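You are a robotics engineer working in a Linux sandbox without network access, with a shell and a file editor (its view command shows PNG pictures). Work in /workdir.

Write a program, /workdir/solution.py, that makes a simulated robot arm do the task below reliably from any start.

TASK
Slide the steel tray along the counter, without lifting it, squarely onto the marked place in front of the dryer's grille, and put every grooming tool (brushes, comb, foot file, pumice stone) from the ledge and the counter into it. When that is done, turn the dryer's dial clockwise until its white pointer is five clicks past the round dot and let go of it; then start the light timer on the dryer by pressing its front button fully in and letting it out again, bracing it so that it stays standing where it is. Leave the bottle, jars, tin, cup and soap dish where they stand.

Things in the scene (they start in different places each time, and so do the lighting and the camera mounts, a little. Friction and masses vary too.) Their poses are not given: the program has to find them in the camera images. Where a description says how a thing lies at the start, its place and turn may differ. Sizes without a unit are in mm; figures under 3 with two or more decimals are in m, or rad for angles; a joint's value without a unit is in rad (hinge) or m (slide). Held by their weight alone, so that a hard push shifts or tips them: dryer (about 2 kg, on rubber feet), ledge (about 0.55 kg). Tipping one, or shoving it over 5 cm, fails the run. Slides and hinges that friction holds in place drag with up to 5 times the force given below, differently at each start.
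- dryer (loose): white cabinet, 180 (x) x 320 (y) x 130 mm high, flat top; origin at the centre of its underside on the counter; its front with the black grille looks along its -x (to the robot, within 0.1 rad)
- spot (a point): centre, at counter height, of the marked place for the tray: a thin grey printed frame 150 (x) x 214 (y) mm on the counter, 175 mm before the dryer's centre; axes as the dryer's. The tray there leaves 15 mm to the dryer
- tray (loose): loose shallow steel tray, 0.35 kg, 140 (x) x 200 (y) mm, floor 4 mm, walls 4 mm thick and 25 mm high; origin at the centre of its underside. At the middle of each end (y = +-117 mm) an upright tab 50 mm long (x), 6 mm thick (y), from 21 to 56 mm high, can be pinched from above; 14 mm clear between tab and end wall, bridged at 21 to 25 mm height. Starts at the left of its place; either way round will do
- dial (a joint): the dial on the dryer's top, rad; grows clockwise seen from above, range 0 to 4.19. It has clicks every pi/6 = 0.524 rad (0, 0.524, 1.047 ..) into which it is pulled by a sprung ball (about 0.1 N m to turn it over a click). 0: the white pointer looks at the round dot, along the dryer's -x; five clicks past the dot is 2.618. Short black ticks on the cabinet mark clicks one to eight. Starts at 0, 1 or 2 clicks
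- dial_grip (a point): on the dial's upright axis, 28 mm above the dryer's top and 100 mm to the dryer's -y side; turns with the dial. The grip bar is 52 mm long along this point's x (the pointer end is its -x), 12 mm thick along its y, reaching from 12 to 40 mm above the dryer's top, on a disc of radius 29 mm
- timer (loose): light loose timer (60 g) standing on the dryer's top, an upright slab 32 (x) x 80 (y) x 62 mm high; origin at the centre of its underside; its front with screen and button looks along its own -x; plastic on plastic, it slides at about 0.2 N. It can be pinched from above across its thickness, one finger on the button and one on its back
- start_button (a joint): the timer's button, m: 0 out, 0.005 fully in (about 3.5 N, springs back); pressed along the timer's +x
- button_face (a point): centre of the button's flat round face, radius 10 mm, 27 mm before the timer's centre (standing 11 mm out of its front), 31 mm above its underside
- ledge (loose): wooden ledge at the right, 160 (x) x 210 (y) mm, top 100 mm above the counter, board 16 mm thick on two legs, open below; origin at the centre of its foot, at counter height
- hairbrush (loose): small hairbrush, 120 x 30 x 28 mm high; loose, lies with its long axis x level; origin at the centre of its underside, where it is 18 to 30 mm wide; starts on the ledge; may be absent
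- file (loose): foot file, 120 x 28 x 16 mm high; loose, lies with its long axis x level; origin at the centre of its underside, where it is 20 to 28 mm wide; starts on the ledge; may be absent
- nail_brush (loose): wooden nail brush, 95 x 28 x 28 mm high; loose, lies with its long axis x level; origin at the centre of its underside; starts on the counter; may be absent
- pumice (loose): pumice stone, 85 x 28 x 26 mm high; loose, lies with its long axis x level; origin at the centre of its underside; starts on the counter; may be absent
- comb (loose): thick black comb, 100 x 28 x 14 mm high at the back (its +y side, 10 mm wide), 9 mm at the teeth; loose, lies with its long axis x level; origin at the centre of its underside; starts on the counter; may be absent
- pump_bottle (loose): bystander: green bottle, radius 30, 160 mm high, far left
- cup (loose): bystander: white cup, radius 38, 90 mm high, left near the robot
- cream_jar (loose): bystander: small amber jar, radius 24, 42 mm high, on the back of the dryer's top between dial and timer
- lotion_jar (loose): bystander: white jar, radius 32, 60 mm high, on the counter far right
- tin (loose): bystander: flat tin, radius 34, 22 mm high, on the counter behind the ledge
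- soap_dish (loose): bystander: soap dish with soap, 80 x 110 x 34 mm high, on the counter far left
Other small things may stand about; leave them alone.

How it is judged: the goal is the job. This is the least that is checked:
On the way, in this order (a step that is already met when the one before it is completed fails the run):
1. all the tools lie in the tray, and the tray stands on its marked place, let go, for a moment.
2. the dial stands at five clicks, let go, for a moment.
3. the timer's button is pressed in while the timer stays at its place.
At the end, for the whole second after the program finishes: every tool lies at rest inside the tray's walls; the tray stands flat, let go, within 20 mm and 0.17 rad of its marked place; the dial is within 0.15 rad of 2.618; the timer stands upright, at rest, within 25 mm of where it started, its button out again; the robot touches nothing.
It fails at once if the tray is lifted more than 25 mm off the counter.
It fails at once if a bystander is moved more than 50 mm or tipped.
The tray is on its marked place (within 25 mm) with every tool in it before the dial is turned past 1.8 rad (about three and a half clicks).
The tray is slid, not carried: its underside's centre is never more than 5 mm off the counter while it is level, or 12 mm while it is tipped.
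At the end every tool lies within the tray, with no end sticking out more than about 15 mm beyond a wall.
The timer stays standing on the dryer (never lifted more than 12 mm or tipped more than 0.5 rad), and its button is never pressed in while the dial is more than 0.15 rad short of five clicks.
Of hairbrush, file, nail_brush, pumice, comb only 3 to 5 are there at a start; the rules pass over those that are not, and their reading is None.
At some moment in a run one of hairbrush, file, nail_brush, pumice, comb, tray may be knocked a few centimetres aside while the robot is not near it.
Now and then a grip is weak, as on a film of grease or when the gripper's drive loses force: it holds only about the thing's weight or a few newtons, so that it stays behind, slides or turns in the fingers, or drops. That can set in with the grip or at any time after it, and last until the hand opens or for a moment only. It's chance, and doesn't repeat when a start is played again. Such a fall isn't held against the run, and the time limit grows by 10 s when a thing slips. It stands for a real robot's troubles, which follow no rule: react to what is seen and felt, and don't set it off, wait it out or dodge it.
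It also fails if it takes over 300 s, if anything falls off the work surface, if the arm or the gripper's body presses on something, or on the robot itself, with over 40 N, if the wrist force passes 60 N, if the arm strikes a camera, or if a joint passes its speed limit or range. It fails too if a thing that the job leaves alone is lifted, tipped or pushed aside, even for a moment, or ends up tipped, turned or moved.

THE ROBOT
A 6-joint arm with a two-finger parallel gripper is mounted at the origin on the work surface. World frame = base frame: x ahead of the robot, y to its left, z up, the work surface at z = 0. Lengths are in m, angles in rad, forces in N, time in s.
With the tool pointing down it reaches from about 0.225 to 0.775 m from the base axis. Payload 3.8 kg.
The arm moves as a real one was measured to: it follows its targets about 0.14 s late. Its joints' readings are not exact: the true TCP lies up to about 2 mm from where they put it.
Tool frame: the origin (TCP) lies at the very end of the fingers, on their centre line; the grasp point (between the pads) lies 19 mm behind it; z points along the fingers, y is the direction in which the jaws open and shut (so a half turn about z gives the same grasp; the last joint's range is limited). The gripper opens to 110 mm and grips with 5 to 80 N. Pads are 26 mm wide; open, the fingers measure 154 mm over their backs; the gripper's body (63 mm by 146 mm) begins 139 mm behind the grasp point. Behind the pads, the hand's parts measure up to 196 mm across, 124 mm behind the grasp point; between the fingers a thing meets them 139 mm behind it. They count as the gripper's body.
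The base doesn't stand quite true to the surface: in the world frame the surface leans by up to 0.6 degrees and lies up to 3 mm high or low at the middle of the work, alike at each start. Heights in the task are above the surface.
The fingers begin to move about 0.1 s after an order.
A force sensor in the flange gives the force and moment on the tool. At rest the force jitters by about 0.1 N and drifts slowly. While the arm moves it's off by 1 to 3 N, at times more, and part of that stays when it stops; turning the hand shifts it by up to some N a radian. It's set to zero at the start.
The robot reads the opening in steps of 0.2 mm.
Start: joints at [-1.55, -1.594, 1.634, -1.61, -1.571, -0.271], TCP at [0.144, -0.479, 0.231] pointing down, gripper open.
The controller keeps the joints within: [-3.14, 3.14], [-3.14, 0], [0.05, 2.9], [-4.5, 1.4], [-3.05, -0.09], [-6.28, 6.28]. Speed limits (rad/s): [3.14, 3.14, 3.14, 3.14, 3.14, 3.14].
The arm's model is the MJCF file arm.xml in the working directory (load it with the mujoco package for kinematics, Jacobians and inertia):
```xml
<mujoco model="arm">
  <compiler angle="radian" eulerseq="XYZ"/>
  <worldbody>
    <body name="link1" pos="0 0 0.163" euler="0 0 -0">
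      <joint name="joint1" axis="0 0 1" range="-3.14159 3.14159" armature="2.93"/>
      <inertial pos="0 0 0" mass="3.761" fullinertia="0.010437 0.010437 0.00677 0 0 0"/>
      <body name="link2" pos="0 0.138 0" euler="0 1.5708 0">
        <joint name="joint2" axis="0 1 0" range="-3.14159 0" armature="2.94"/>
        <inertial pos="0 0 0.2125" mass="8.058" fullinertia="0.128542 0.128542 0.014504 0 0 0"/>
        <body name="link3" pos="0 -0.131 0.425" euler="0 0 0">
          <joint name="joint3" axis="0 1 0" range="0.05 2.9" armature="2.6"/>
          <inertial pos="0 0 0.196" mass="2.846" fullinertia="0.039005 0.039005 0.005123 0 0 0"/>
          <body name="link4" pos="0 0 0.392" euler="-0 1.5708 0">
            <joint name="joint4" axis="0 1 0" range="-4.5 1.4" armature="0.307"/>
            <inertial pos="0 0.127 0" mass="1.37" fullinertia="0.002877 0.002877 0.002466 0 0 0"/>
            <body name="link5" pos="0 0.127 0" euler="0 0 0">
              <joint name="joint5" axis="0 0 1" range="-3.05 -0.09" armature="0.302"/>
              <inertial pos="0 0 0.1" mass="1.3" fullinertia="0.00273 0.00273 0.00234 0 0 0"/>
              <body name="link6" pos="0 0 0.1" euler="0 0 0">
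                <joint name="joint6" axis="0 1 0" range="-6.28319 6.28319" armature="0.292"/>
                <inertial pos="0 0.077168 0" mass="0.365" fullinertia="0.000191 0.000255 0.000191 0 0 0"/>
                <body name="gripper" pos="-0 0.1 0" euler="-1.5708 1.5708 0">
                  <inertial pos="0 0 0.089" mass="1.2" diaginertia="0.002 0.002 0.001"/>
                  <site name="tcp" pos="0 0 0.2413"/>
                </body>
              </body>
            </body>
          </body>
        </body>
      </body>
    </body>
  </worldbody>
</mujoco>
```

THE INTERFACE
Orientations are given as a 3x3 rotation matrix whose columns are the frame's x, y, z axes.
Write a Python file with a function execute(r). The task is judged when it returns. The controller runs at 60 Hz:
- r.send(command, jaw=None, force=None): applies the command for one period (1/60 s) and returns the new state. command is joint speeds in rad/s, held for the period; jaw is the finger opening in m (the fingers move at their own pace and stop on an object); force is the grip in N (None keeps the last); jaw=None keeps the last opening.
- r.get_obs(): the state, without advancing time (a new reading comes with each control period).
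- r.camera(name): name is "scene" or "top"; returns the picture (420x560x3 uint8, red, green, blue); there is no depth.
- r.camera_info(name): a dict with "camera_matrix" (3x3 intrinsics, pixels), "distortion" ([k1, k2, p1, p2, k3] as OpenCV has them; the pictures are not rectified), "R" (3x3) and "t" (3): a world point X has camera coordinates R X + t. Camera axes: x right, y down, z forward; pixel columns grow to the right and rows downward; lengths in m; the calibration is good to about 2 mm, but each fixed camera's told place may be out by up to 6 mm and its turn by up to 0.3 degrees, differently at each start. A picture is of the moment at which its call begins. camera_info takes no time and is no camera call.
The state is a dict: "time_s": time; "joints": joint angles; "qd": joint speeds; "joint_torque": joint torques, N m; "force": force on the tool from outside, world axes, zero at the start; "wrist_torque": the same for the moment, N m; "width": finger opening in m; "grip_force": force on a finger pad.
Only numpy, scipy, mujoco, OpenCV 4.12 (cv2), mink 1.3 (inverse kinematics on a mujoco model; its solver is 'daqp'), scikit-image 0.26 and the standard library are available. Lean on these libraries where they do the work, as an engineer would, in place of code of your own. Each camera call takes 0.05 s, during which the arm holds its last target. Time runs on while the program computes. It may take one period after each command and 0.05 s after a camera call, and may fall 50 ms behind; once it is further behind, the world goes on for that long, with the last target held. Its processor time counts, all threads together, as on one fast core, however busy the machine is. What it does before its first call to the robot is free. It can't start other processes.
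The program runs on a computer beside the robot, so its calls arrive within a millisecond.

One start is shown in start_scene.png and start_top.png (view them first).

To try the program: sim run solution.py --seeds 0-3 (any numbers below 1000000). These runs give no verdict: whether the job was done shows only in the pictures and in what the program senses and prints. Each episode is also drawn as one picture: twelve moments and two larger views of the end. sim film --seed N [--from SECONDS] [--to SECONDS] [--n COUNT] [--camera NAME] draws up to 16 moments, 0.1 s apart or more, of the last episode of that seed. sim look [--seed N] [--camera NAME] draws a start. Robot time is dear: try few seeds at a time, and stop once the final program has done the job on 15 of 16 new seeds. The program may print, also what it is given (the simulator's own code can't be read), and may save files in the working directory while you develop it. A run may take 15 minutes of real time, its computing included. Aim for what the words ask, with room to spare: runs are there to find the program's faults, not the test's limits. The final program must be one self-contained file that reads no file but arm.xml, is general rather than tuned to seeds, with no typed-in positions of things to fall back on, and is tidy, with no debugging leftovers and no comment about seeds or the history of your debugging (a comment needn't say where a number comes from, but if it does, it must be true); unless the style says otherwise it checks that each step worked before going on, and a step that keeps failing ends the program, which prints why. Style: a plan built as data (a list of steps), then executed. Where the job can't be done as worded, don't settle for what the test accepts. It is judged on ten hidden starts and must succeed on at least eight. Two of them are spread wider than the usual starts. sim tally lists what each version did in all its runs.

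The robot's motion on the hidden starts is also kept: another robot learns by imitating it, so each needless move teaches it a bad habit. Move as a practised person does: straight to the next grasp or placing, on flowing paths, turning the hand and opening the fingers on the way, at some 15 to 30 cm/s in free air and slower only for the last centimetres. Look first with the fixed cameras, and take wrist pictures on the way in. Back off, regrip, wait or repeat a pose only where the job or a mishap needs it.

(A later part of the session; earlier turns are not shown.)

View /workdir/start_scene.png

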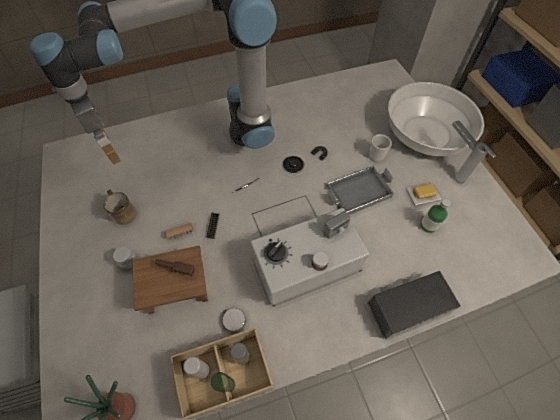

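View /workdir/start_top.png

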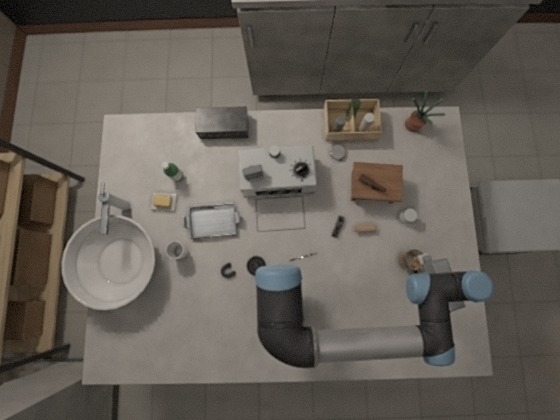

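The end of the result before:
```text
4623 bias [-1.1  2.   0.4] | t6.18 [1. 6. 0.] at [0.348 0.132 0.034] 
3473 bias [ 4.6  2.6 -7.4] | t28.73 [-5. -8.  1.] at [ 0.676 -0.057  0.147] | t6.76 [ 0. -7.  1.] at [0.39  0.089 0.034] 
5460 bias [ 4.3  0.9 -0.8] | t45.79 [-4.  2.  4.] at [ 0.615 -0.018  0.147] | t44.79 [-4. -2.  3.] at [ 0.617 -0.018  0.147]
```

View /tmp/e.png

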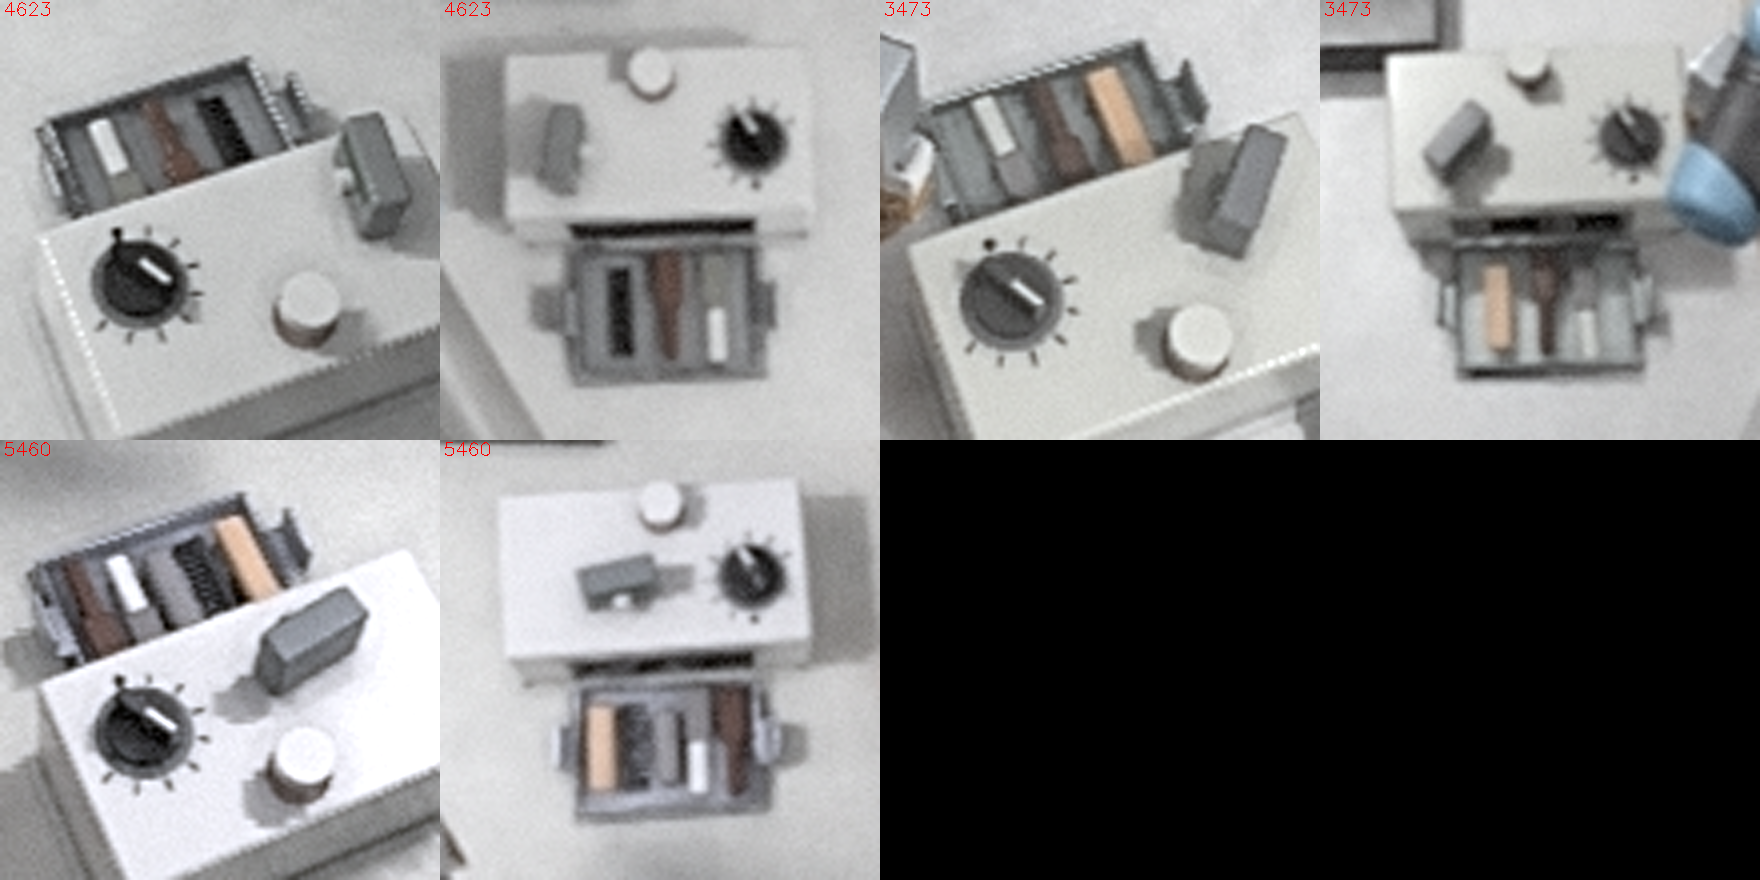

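```bash
cd /workdir && cp solution.py dev/v1.py && sim run solution.py --seeds 200-203 2>&1 | tail -70
```

```text
seed 200: ran (44.14 s, 3.23 s of it while the program computed)
  peaks (forces smoothed over 0.04 s; joint_speed as a share of its limit): {'wrist_N': 6.03, 'joint_speed': 0.41}
  printed:
      8.2 s  done: slide the tray onto its place
     14.2 s  done: put the file in the tray
     19.7 s  done: put the hairbrush in the tray
     26.6 s  done: put the comb in the tray
     33.0 s  done: put the pumice in the tray
     37.8 s  done: turn the dial to five clicks
     40.9 s  done: start the timer
     42.7 s  done: withdraw and check
seed 201: ran (38.43 s, 3.08 s of it while the program computed)
  peaks (forces smoothed over 0.04 s; joint_speed as a share of its limit): {'wrist_N': 8.15, 'joint_speed': 0.45}
  printed:
      9.9 s  done: slide the tray onto its place
     15.5 s  done: put the file in the tray
     17.5 s  could not put the comb in the tray: the comb seems to have moved
     21.7 s  done: put the comb in the tray
     26.2 s  done: put the pumice in the tray
     30.9 s  done: turn the dial to five clicks
     35.1 s  done: start the timer
     37.0 s  done: withdraw and check
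seed 202: ran (46.49 s, 2.94 s of it while the program computed)
  peaks (forces smoothed over 0.04 s; joint_speed as a share of its limit): {'wrist_N': 6.22, 'joint_speed': 0.41}
  printed:
      8.0 s  done: slide the tray onto its place
     13.6 s  done: put the file in the tray
     18.6 s  done: put the hairbrush in the tray
     23.7 s  done: put the comb in the tray
     28.1 s  done: put the pumice in the tray
     34.2 s  done: put the nail_brush in the tray
     39.2 s  done: turn the dial to five clicks
     43.0 s  done: start the timer
     44.8 s  done: withdraw and check
seed 203: ran (53.61 s, 3.79 s of it while the program computed)
  peaks (forces smoothed over 0.04 s; joint_speed as a share of its limit): {'wrist_N': 10.93, 'joint_speed': 0.47}
  printed:
      8.6 s  done: slide the tray onto its place
     15.3 s  done: put the file in the tray
     21.7 s  done: put the hairbrush in the tray
     27.3 s  done: put the comb in the tray
     33.2 s  done: put the pumice in the tray
     38.7 s  done: put the nail_brush in the tray
     38.7 s  could not turn the dial to five clicks: the tray is not ready
     41.2 s  done: slide the tray onto its place
     46.4 s  done: turn the dial to five clicks
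     50.0 s  done: start the timer
     51.8 s  done: withdraw and check
seed 200 drawn, picture: /workdir/pics/film_122_200.png
seed 201 drawn, picture: /workdir/pics/film_122_201.png
seed 202 drawn, picture: /workdir/pics/film_122_202.png
seed 203 drawn, picture: /workdir/pics/film_122_203.png
4 run
```

```bash
cd /workdir && cat > dev/fin.py <<'E'
import sys,glob,cv2,numpy as np,os
rows=[]
for s in sys.argv[1:]:
    f=max(glob.glob('/workdir/pics/film_*_%s.png'%s),key=os.path.getmtime); im=cv2.imread(f)
    a=im[675+90:675+320,110:470]; b=im[675+130:675+360,600+110:600+470]
    r=cv2.resize(np.hstack([a,b]),None,fx=2.4,fy=2.4,interpolation=cv2.INTER_CUBIC).astype(float)
    r=np.clip(r*215/np.percentile(r,80),0,255).astype(np.uint8); cv2.putText(r,s,(5,25),0,.9,(0,0,255),2); rows.append(r)
cv2.imwrite('/tmp/f.png',np.vstack(rows))
E
python dev/fin.py 200 201 202 203
```

View /tmp/f.png

View /workdir/pics/film_122_203.png

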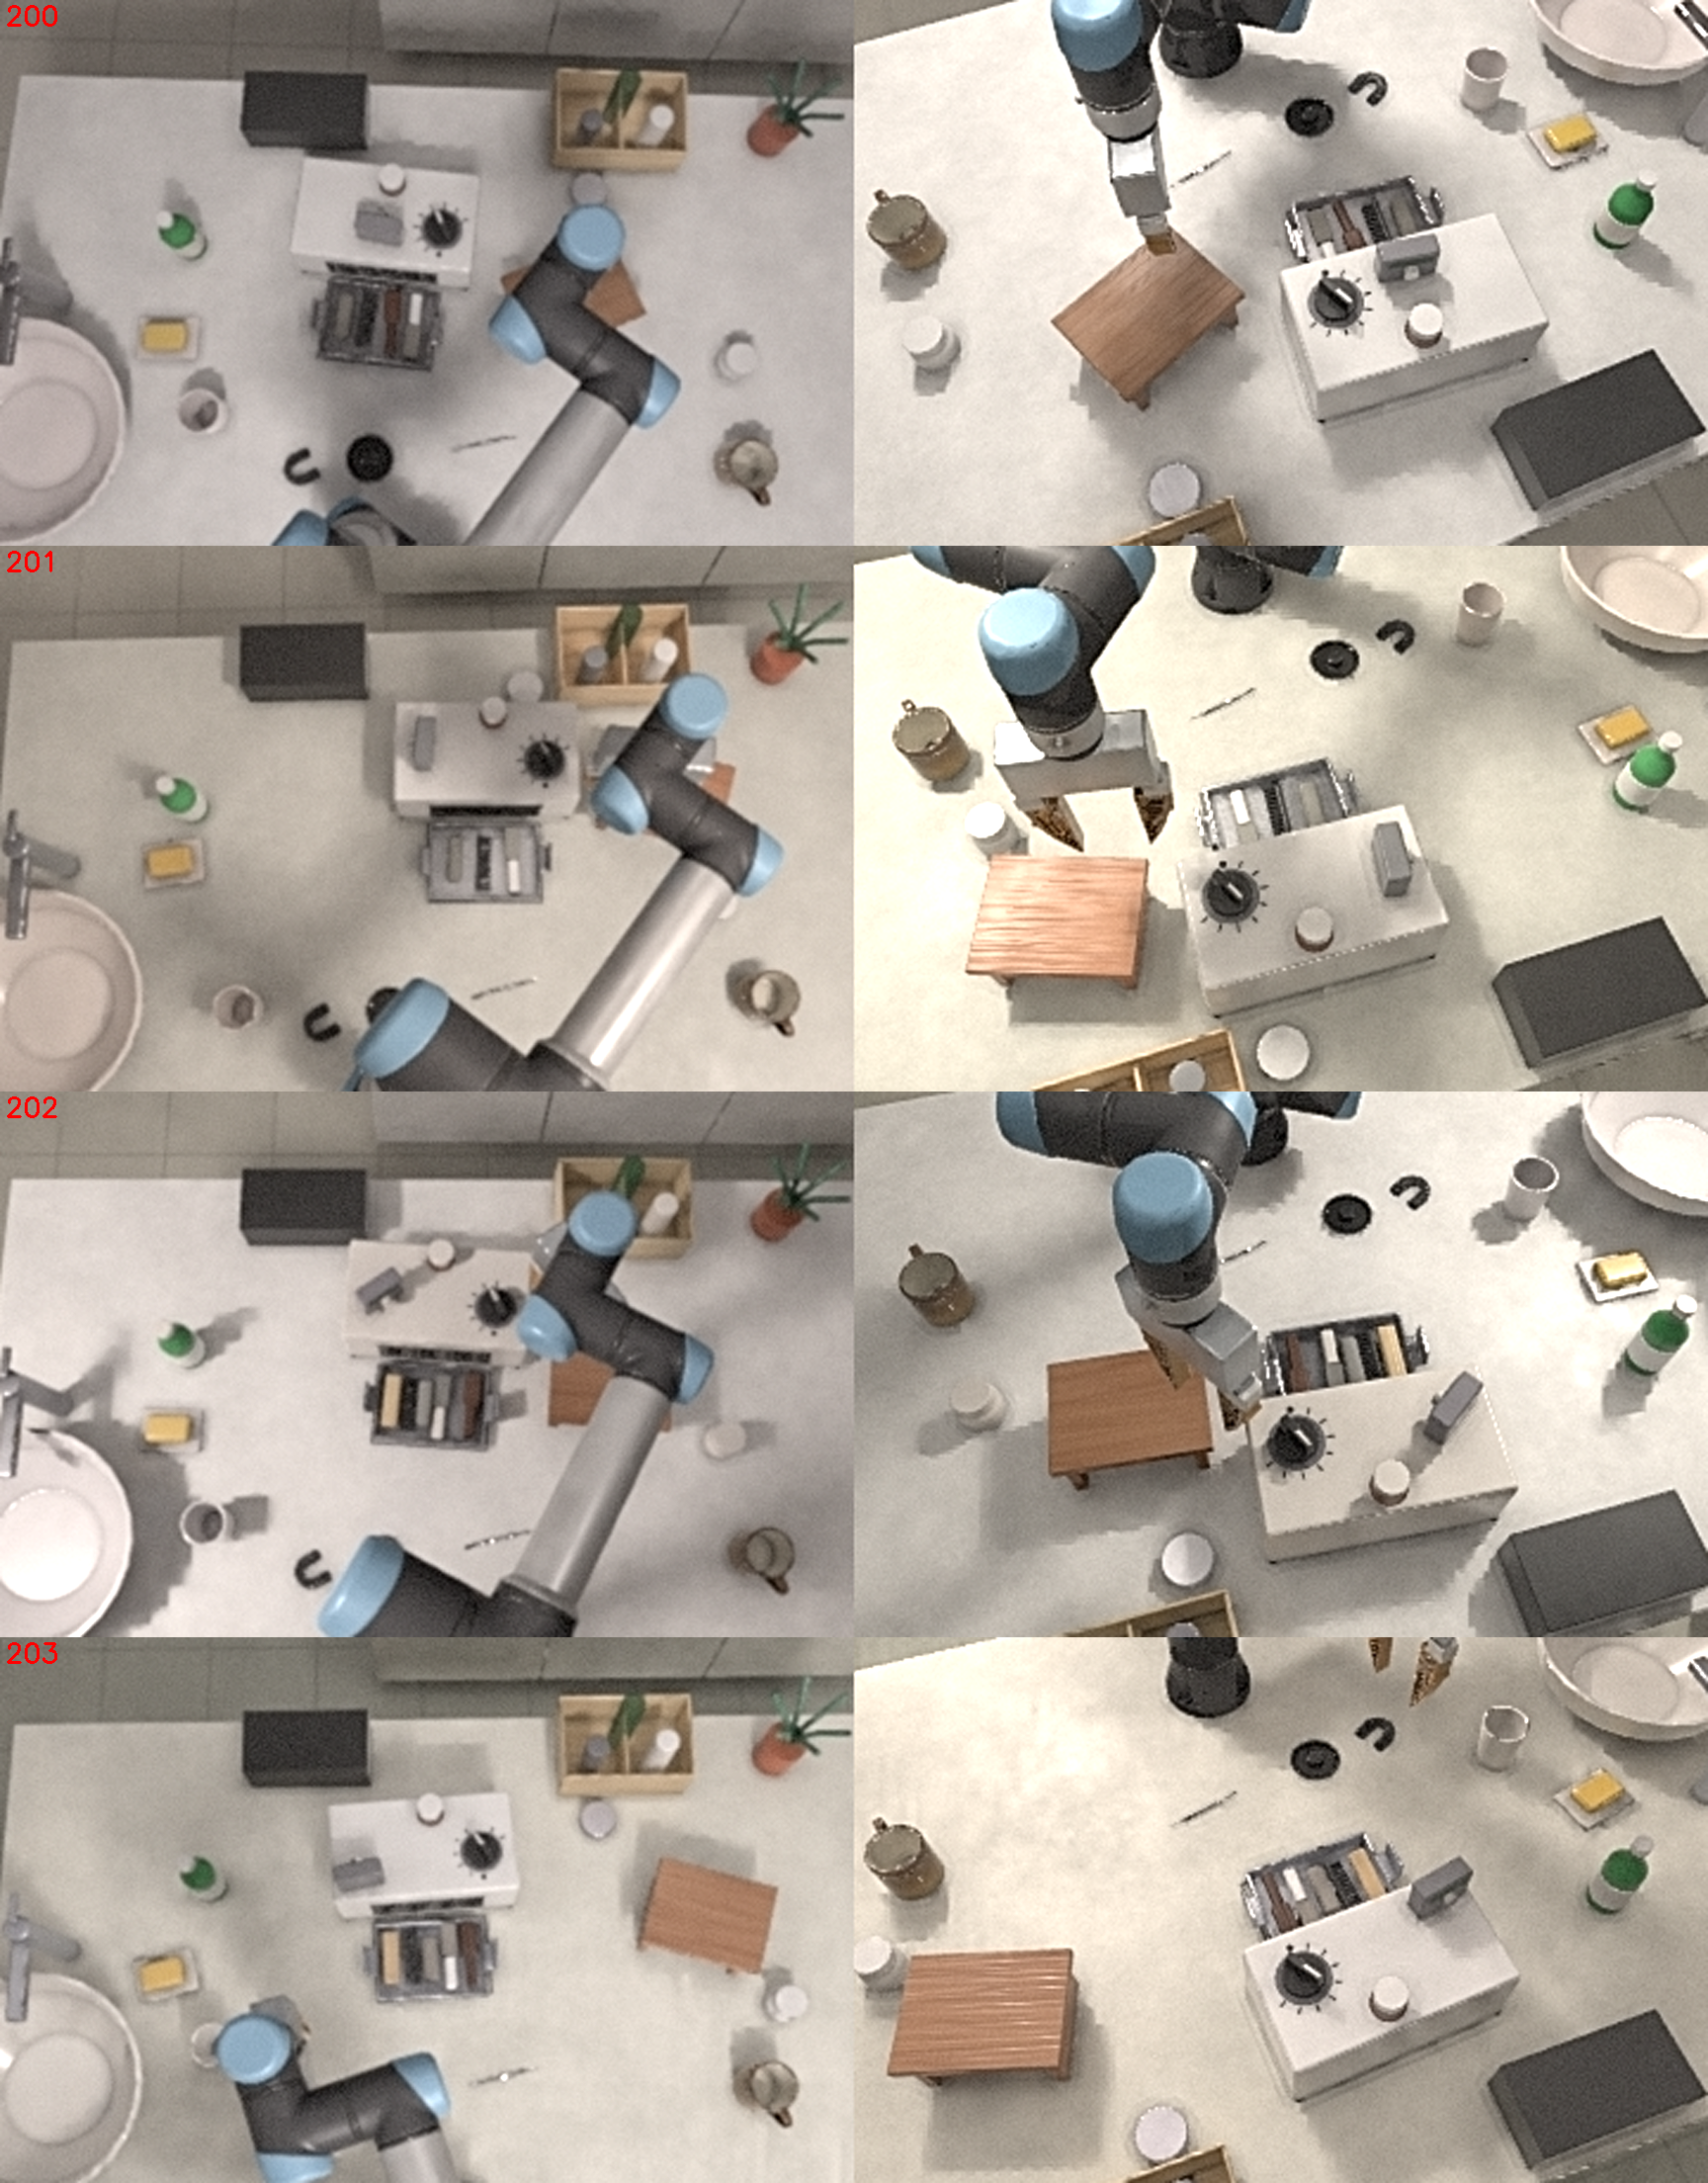

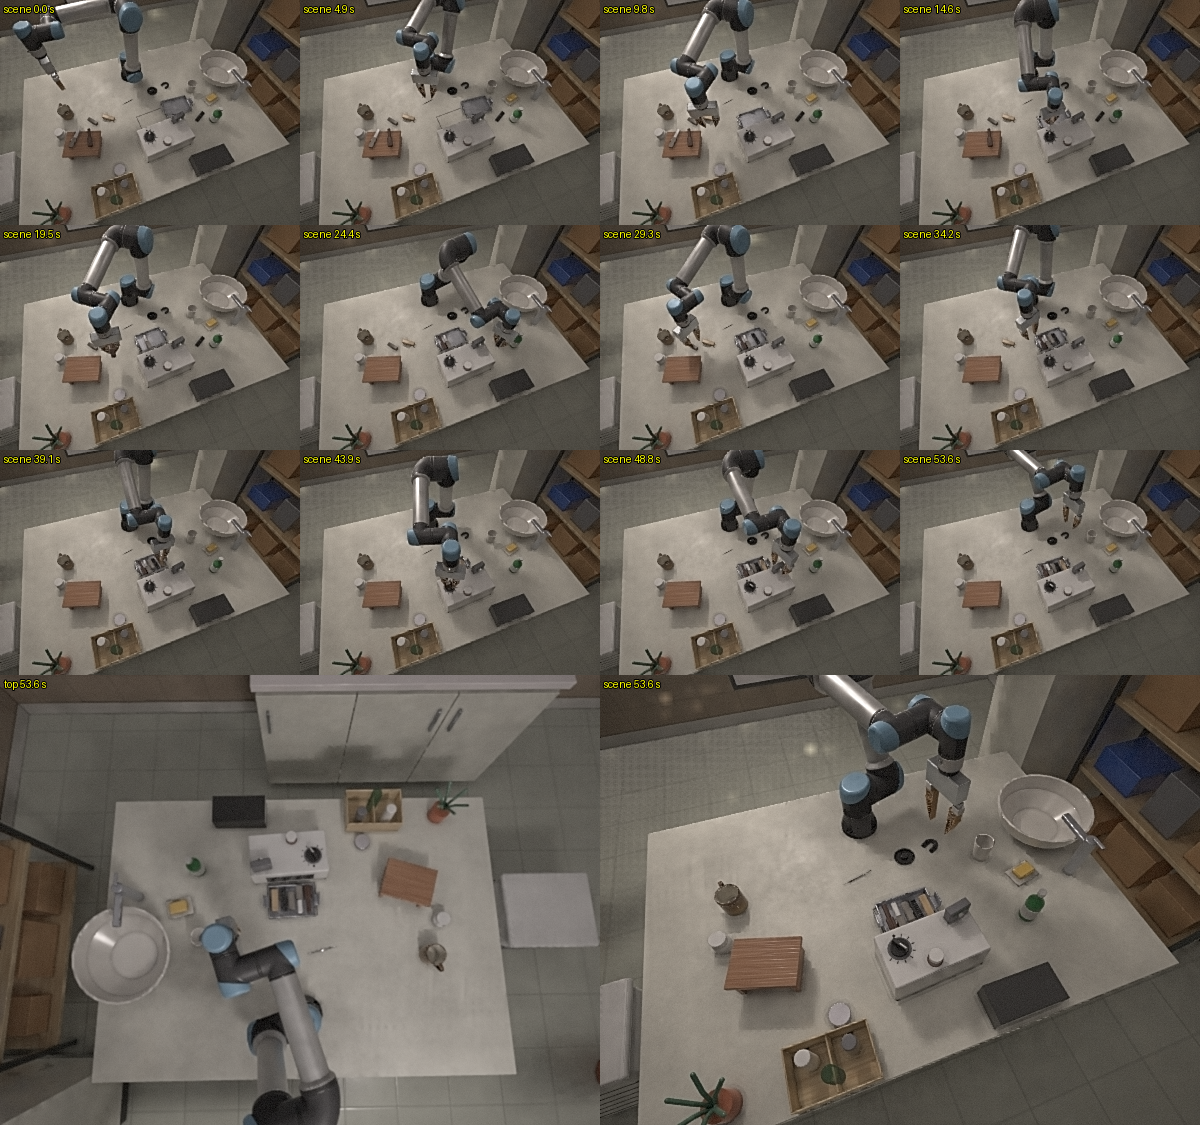

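```bash
cd /workdir && sim film --seed 201 --from 0 --to 19 --n 12 --camera top; sim film --seed 203 --from 9 --to 42 --n 12 --camera top; sim run solution.py --seeds 204-207 2>&1 | tail -70; python dev/fin.py 204 205 206 207
```

```text
picture: /workdir/pics/part_1_201.png
picture: /workdir/pics/part_2_203.png
seed 204: ran (38.82 s, 4.25 s of it while the program computed)
  peaks (forces smoothed over 0.04 s; joint_speed as a share of its limit): {'wrist_N': 13.47, 'joint_speed': 0.43}
  printed:
      8.5 s  done: slide the tray onto its place
     14.9 s  done: put the hairbrush in the tray
     22.0 s  done: put the pumice in the tray
     27.5 s  done: put the nail_brush in the tray
     32.4 s  done: turn the dial to five clicks
     35.4 s  done: start the timer
     37.1 s  done: withdraw and check
seed 205: ran (43.71 s, 3.67 s of it while the program computed)
  peaks (forces smoothed over 0.04 s; joint_speed as a share of its limit): {'wrist_N': 8.97, 'joint_speed': 0.49}
  printed:
      9.7 s  done: slide the tray onto its place
     15.5 s  done: put the file in the tray
     17.1 s  could not put the hairbrush in the tray: the hairbrush seems to have moved
     22.3 s  done: put the hairbrush in the tray
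     27.3 s  done: put the pumice in the tray
     32.6 s  done: put the nail_brush in the tray
     37.3 s  done: turn the dial to five clicks
     40.7 s  done: start the timer
     42.3 s  done: withdraw and check
seed 206: ran (39.07 s, 3.13 s of it while the program computed)
  peaks (forces smoothed over 0.04 s; joint_speed as a share of its limit): {'wrist_N': 14.42, 'joint_speed': 0.49}
  printed:
     10.2 s  done: slide the tray onto its place
     16.0 s  done: put the file in the tray
     20.2 s  done: put the pumice in the tray
     26.2 s  done: put the nail_brush in the tray
     31.4 s  done: turn the dial to five clicks
     35.8 s  done: start the timer
     37.6 s  done: withdraw and check
seed 207: ran (38.99 s, 3.44 s of it while the program computed)
  peaks (forces smoothed over 0.04 s; joint_speed as a share of its limit): {'wrist_N': 5.38, 'joint_speed': 0.48}
  printed:
      9.5 s  done: slide the tray onto its place
     14.6 s  done: put the file in the tray
     21.0 s  done: put the hairbrush in the tray
     26.7 s  done: put the comb in the tray
     31.4 s  done: turn the dial to five clicks
     35.8 s  done: start the timer
     37.6 s  done: withdraw and check
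seed 204 drawn, picture: /workdir/pics/film_126_204.png
seed 205 drawn, picture: /workdir/pics/film_126_205.png
seed 206 drawn, picture: /workdir/pics/film_126_206.png
seed 207 drawn, picture: /workdir/pics/film_126_207.png
4 run
```

View /tmp/f.png

View /workdir/pics/part_1_201.png

View /workdir/pics/part_2_203.png

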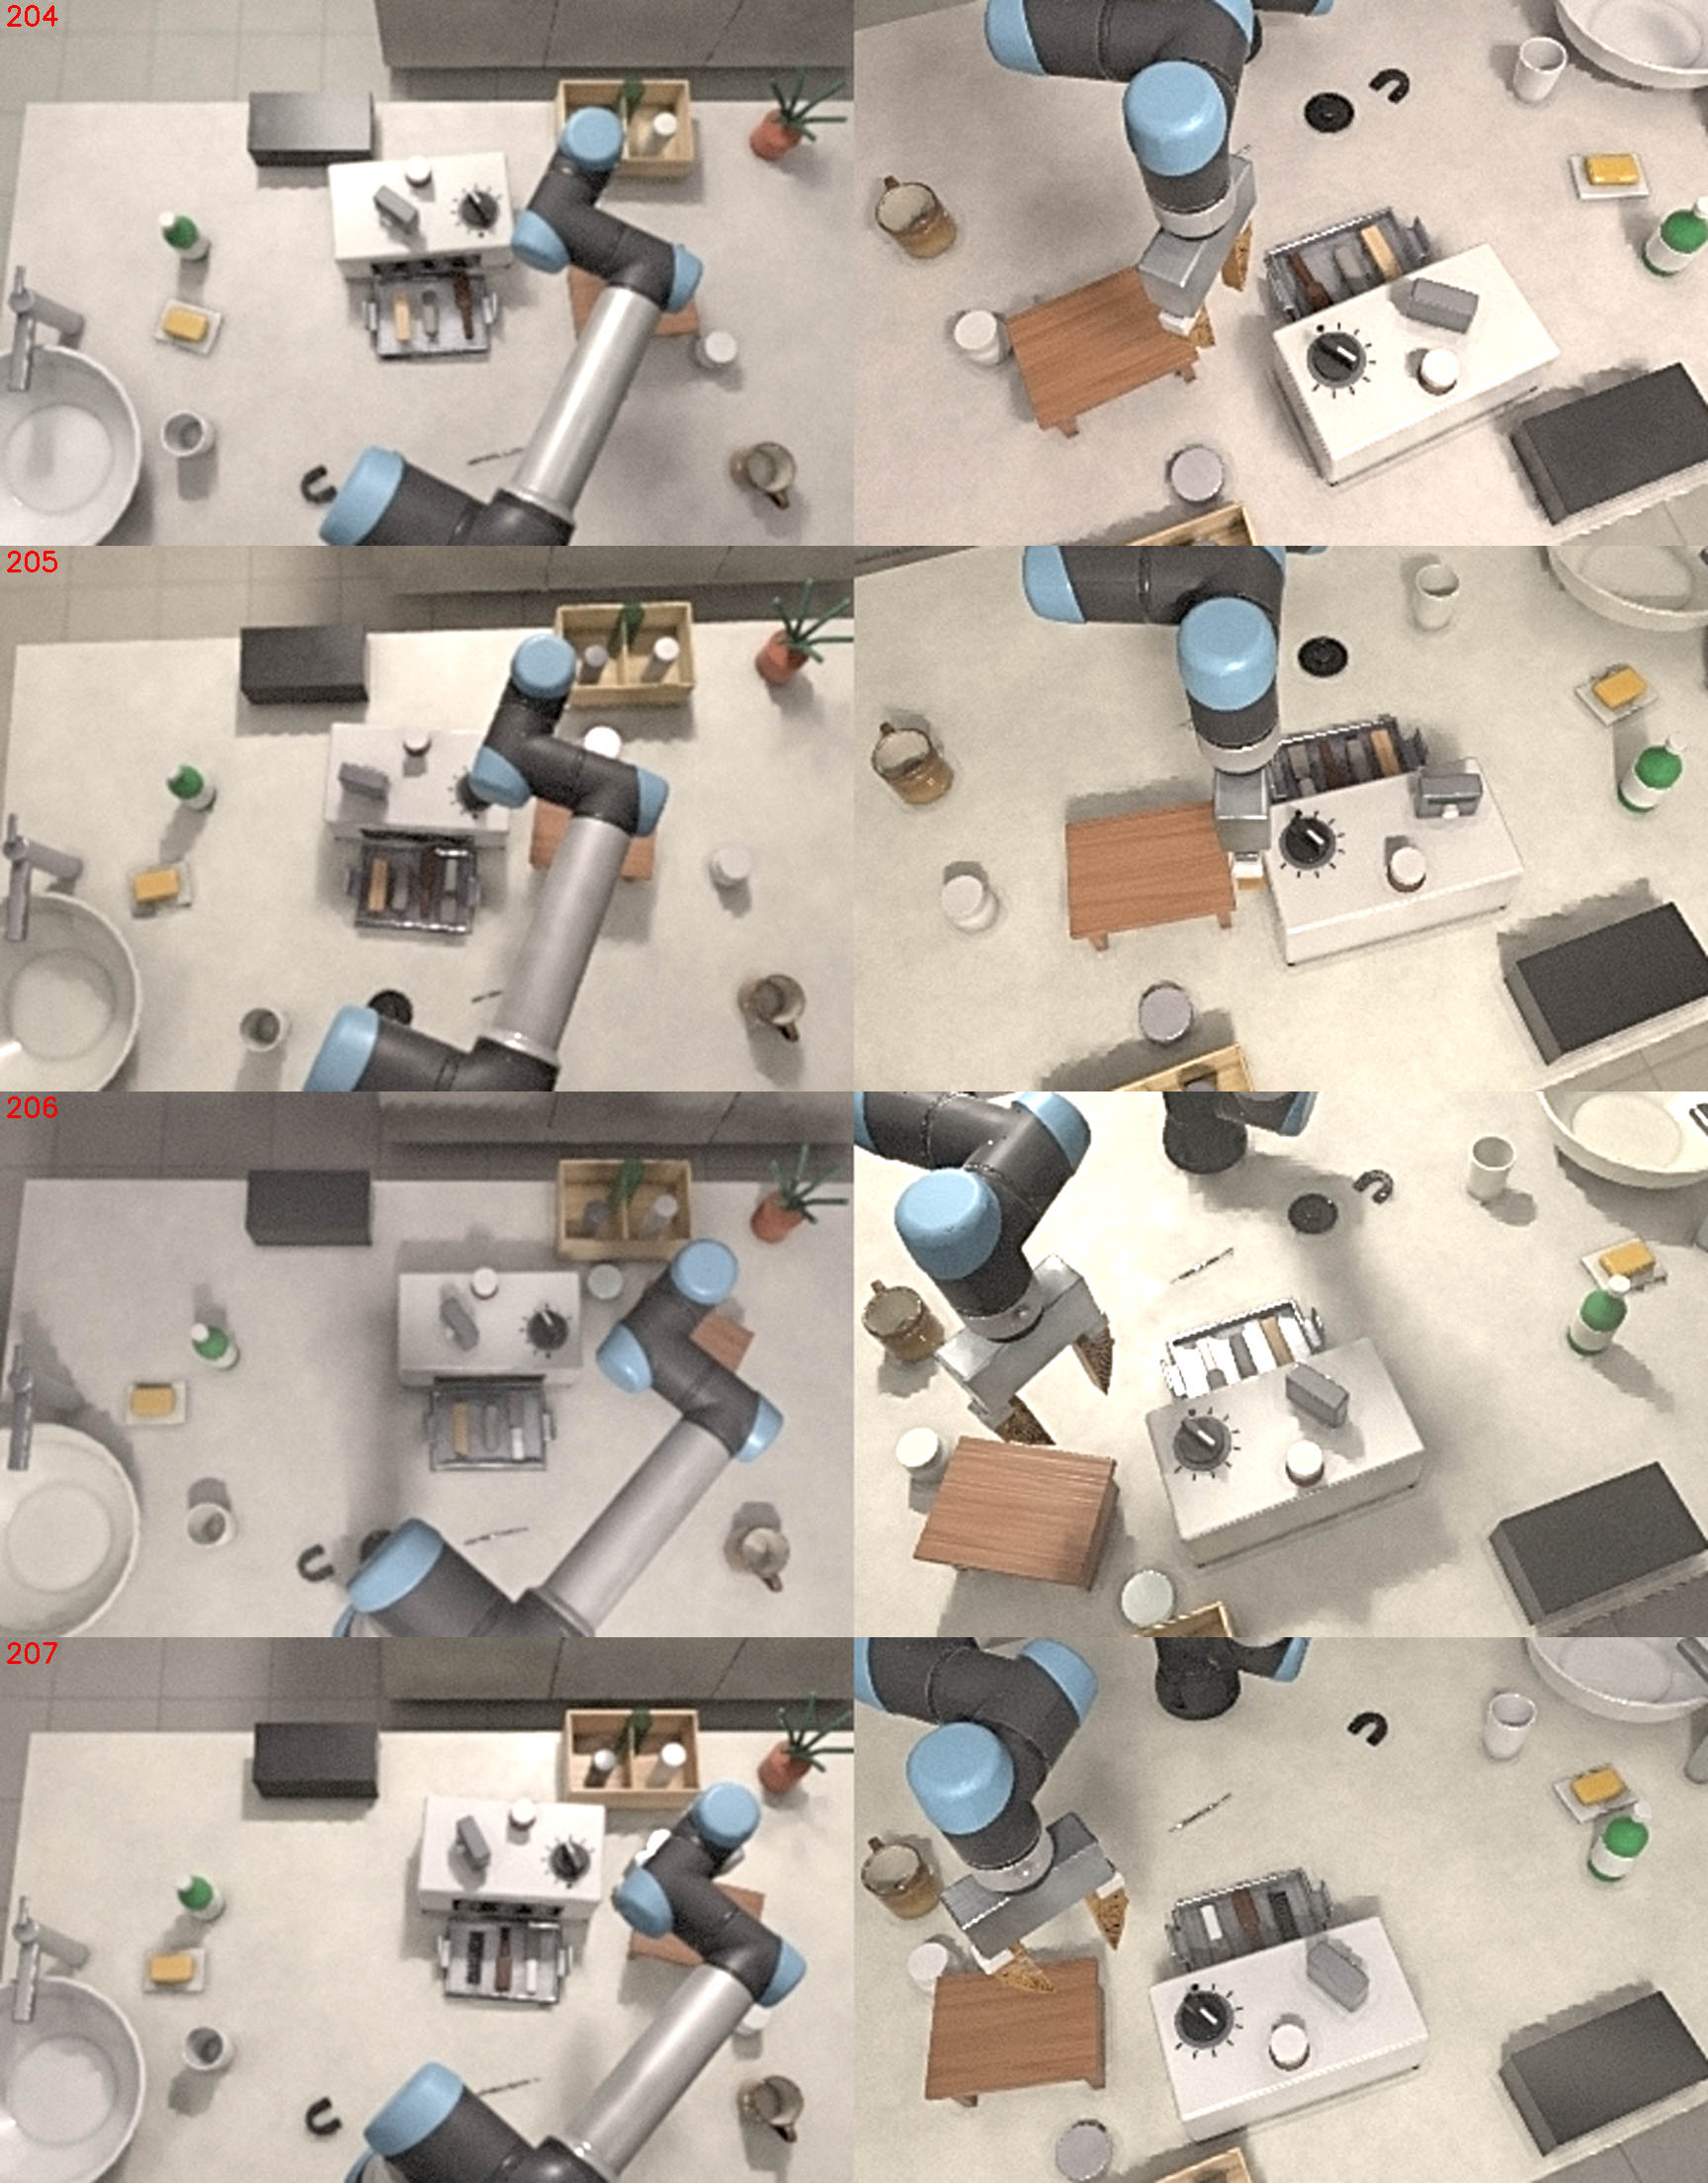

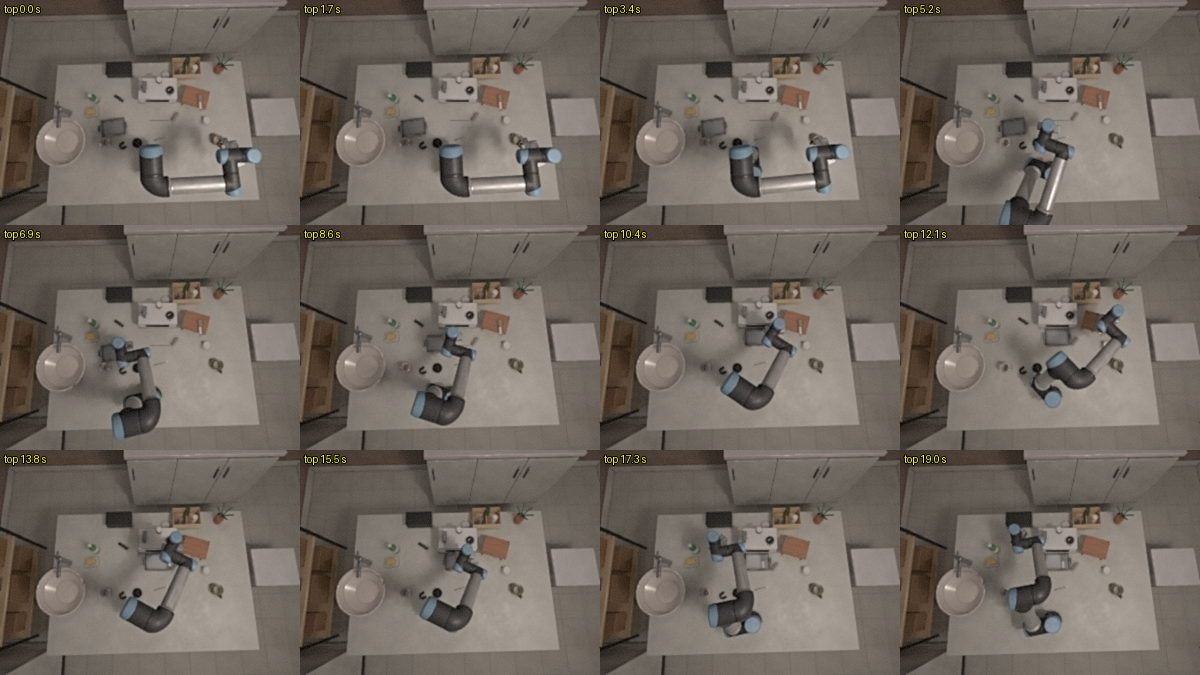

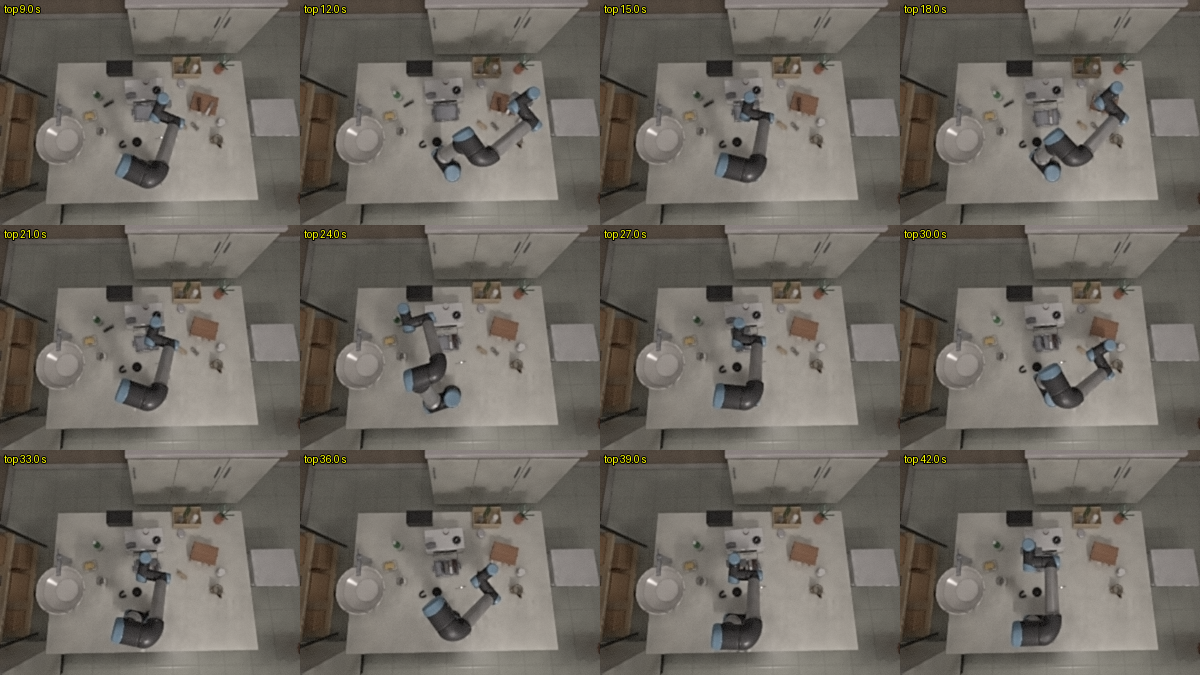

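```bash
cd /workdir && python -c "
import cv2,numpy as np
im=cv2.imread('pics/film_126_204.png')
a=im[675+180:675+260,245:335]; b=im[675+195:675+275,600+265:600+355]
r=cv2.resize(np.hstack([a,b]),None,fx=8,fy=8,interpolation=cv2.INTER_CUBIC).astype(float)
cv2.imwrite('/tmp/c.png',np.clip(r*1.3,0,255).astype(np.uint8))
"; sim film --seed 204 --from 10.5 --to 18 --n 16 --camera scene; sim film --seed 204 --from 16 --to 25 --n 2 --camera top
```

View /tmp/c.png

View /workdir/pics/part_3_204.png

```text
picture: /workdir/pics/part_3_204.png
picture: /workdir/pics/part_4_204.png
```

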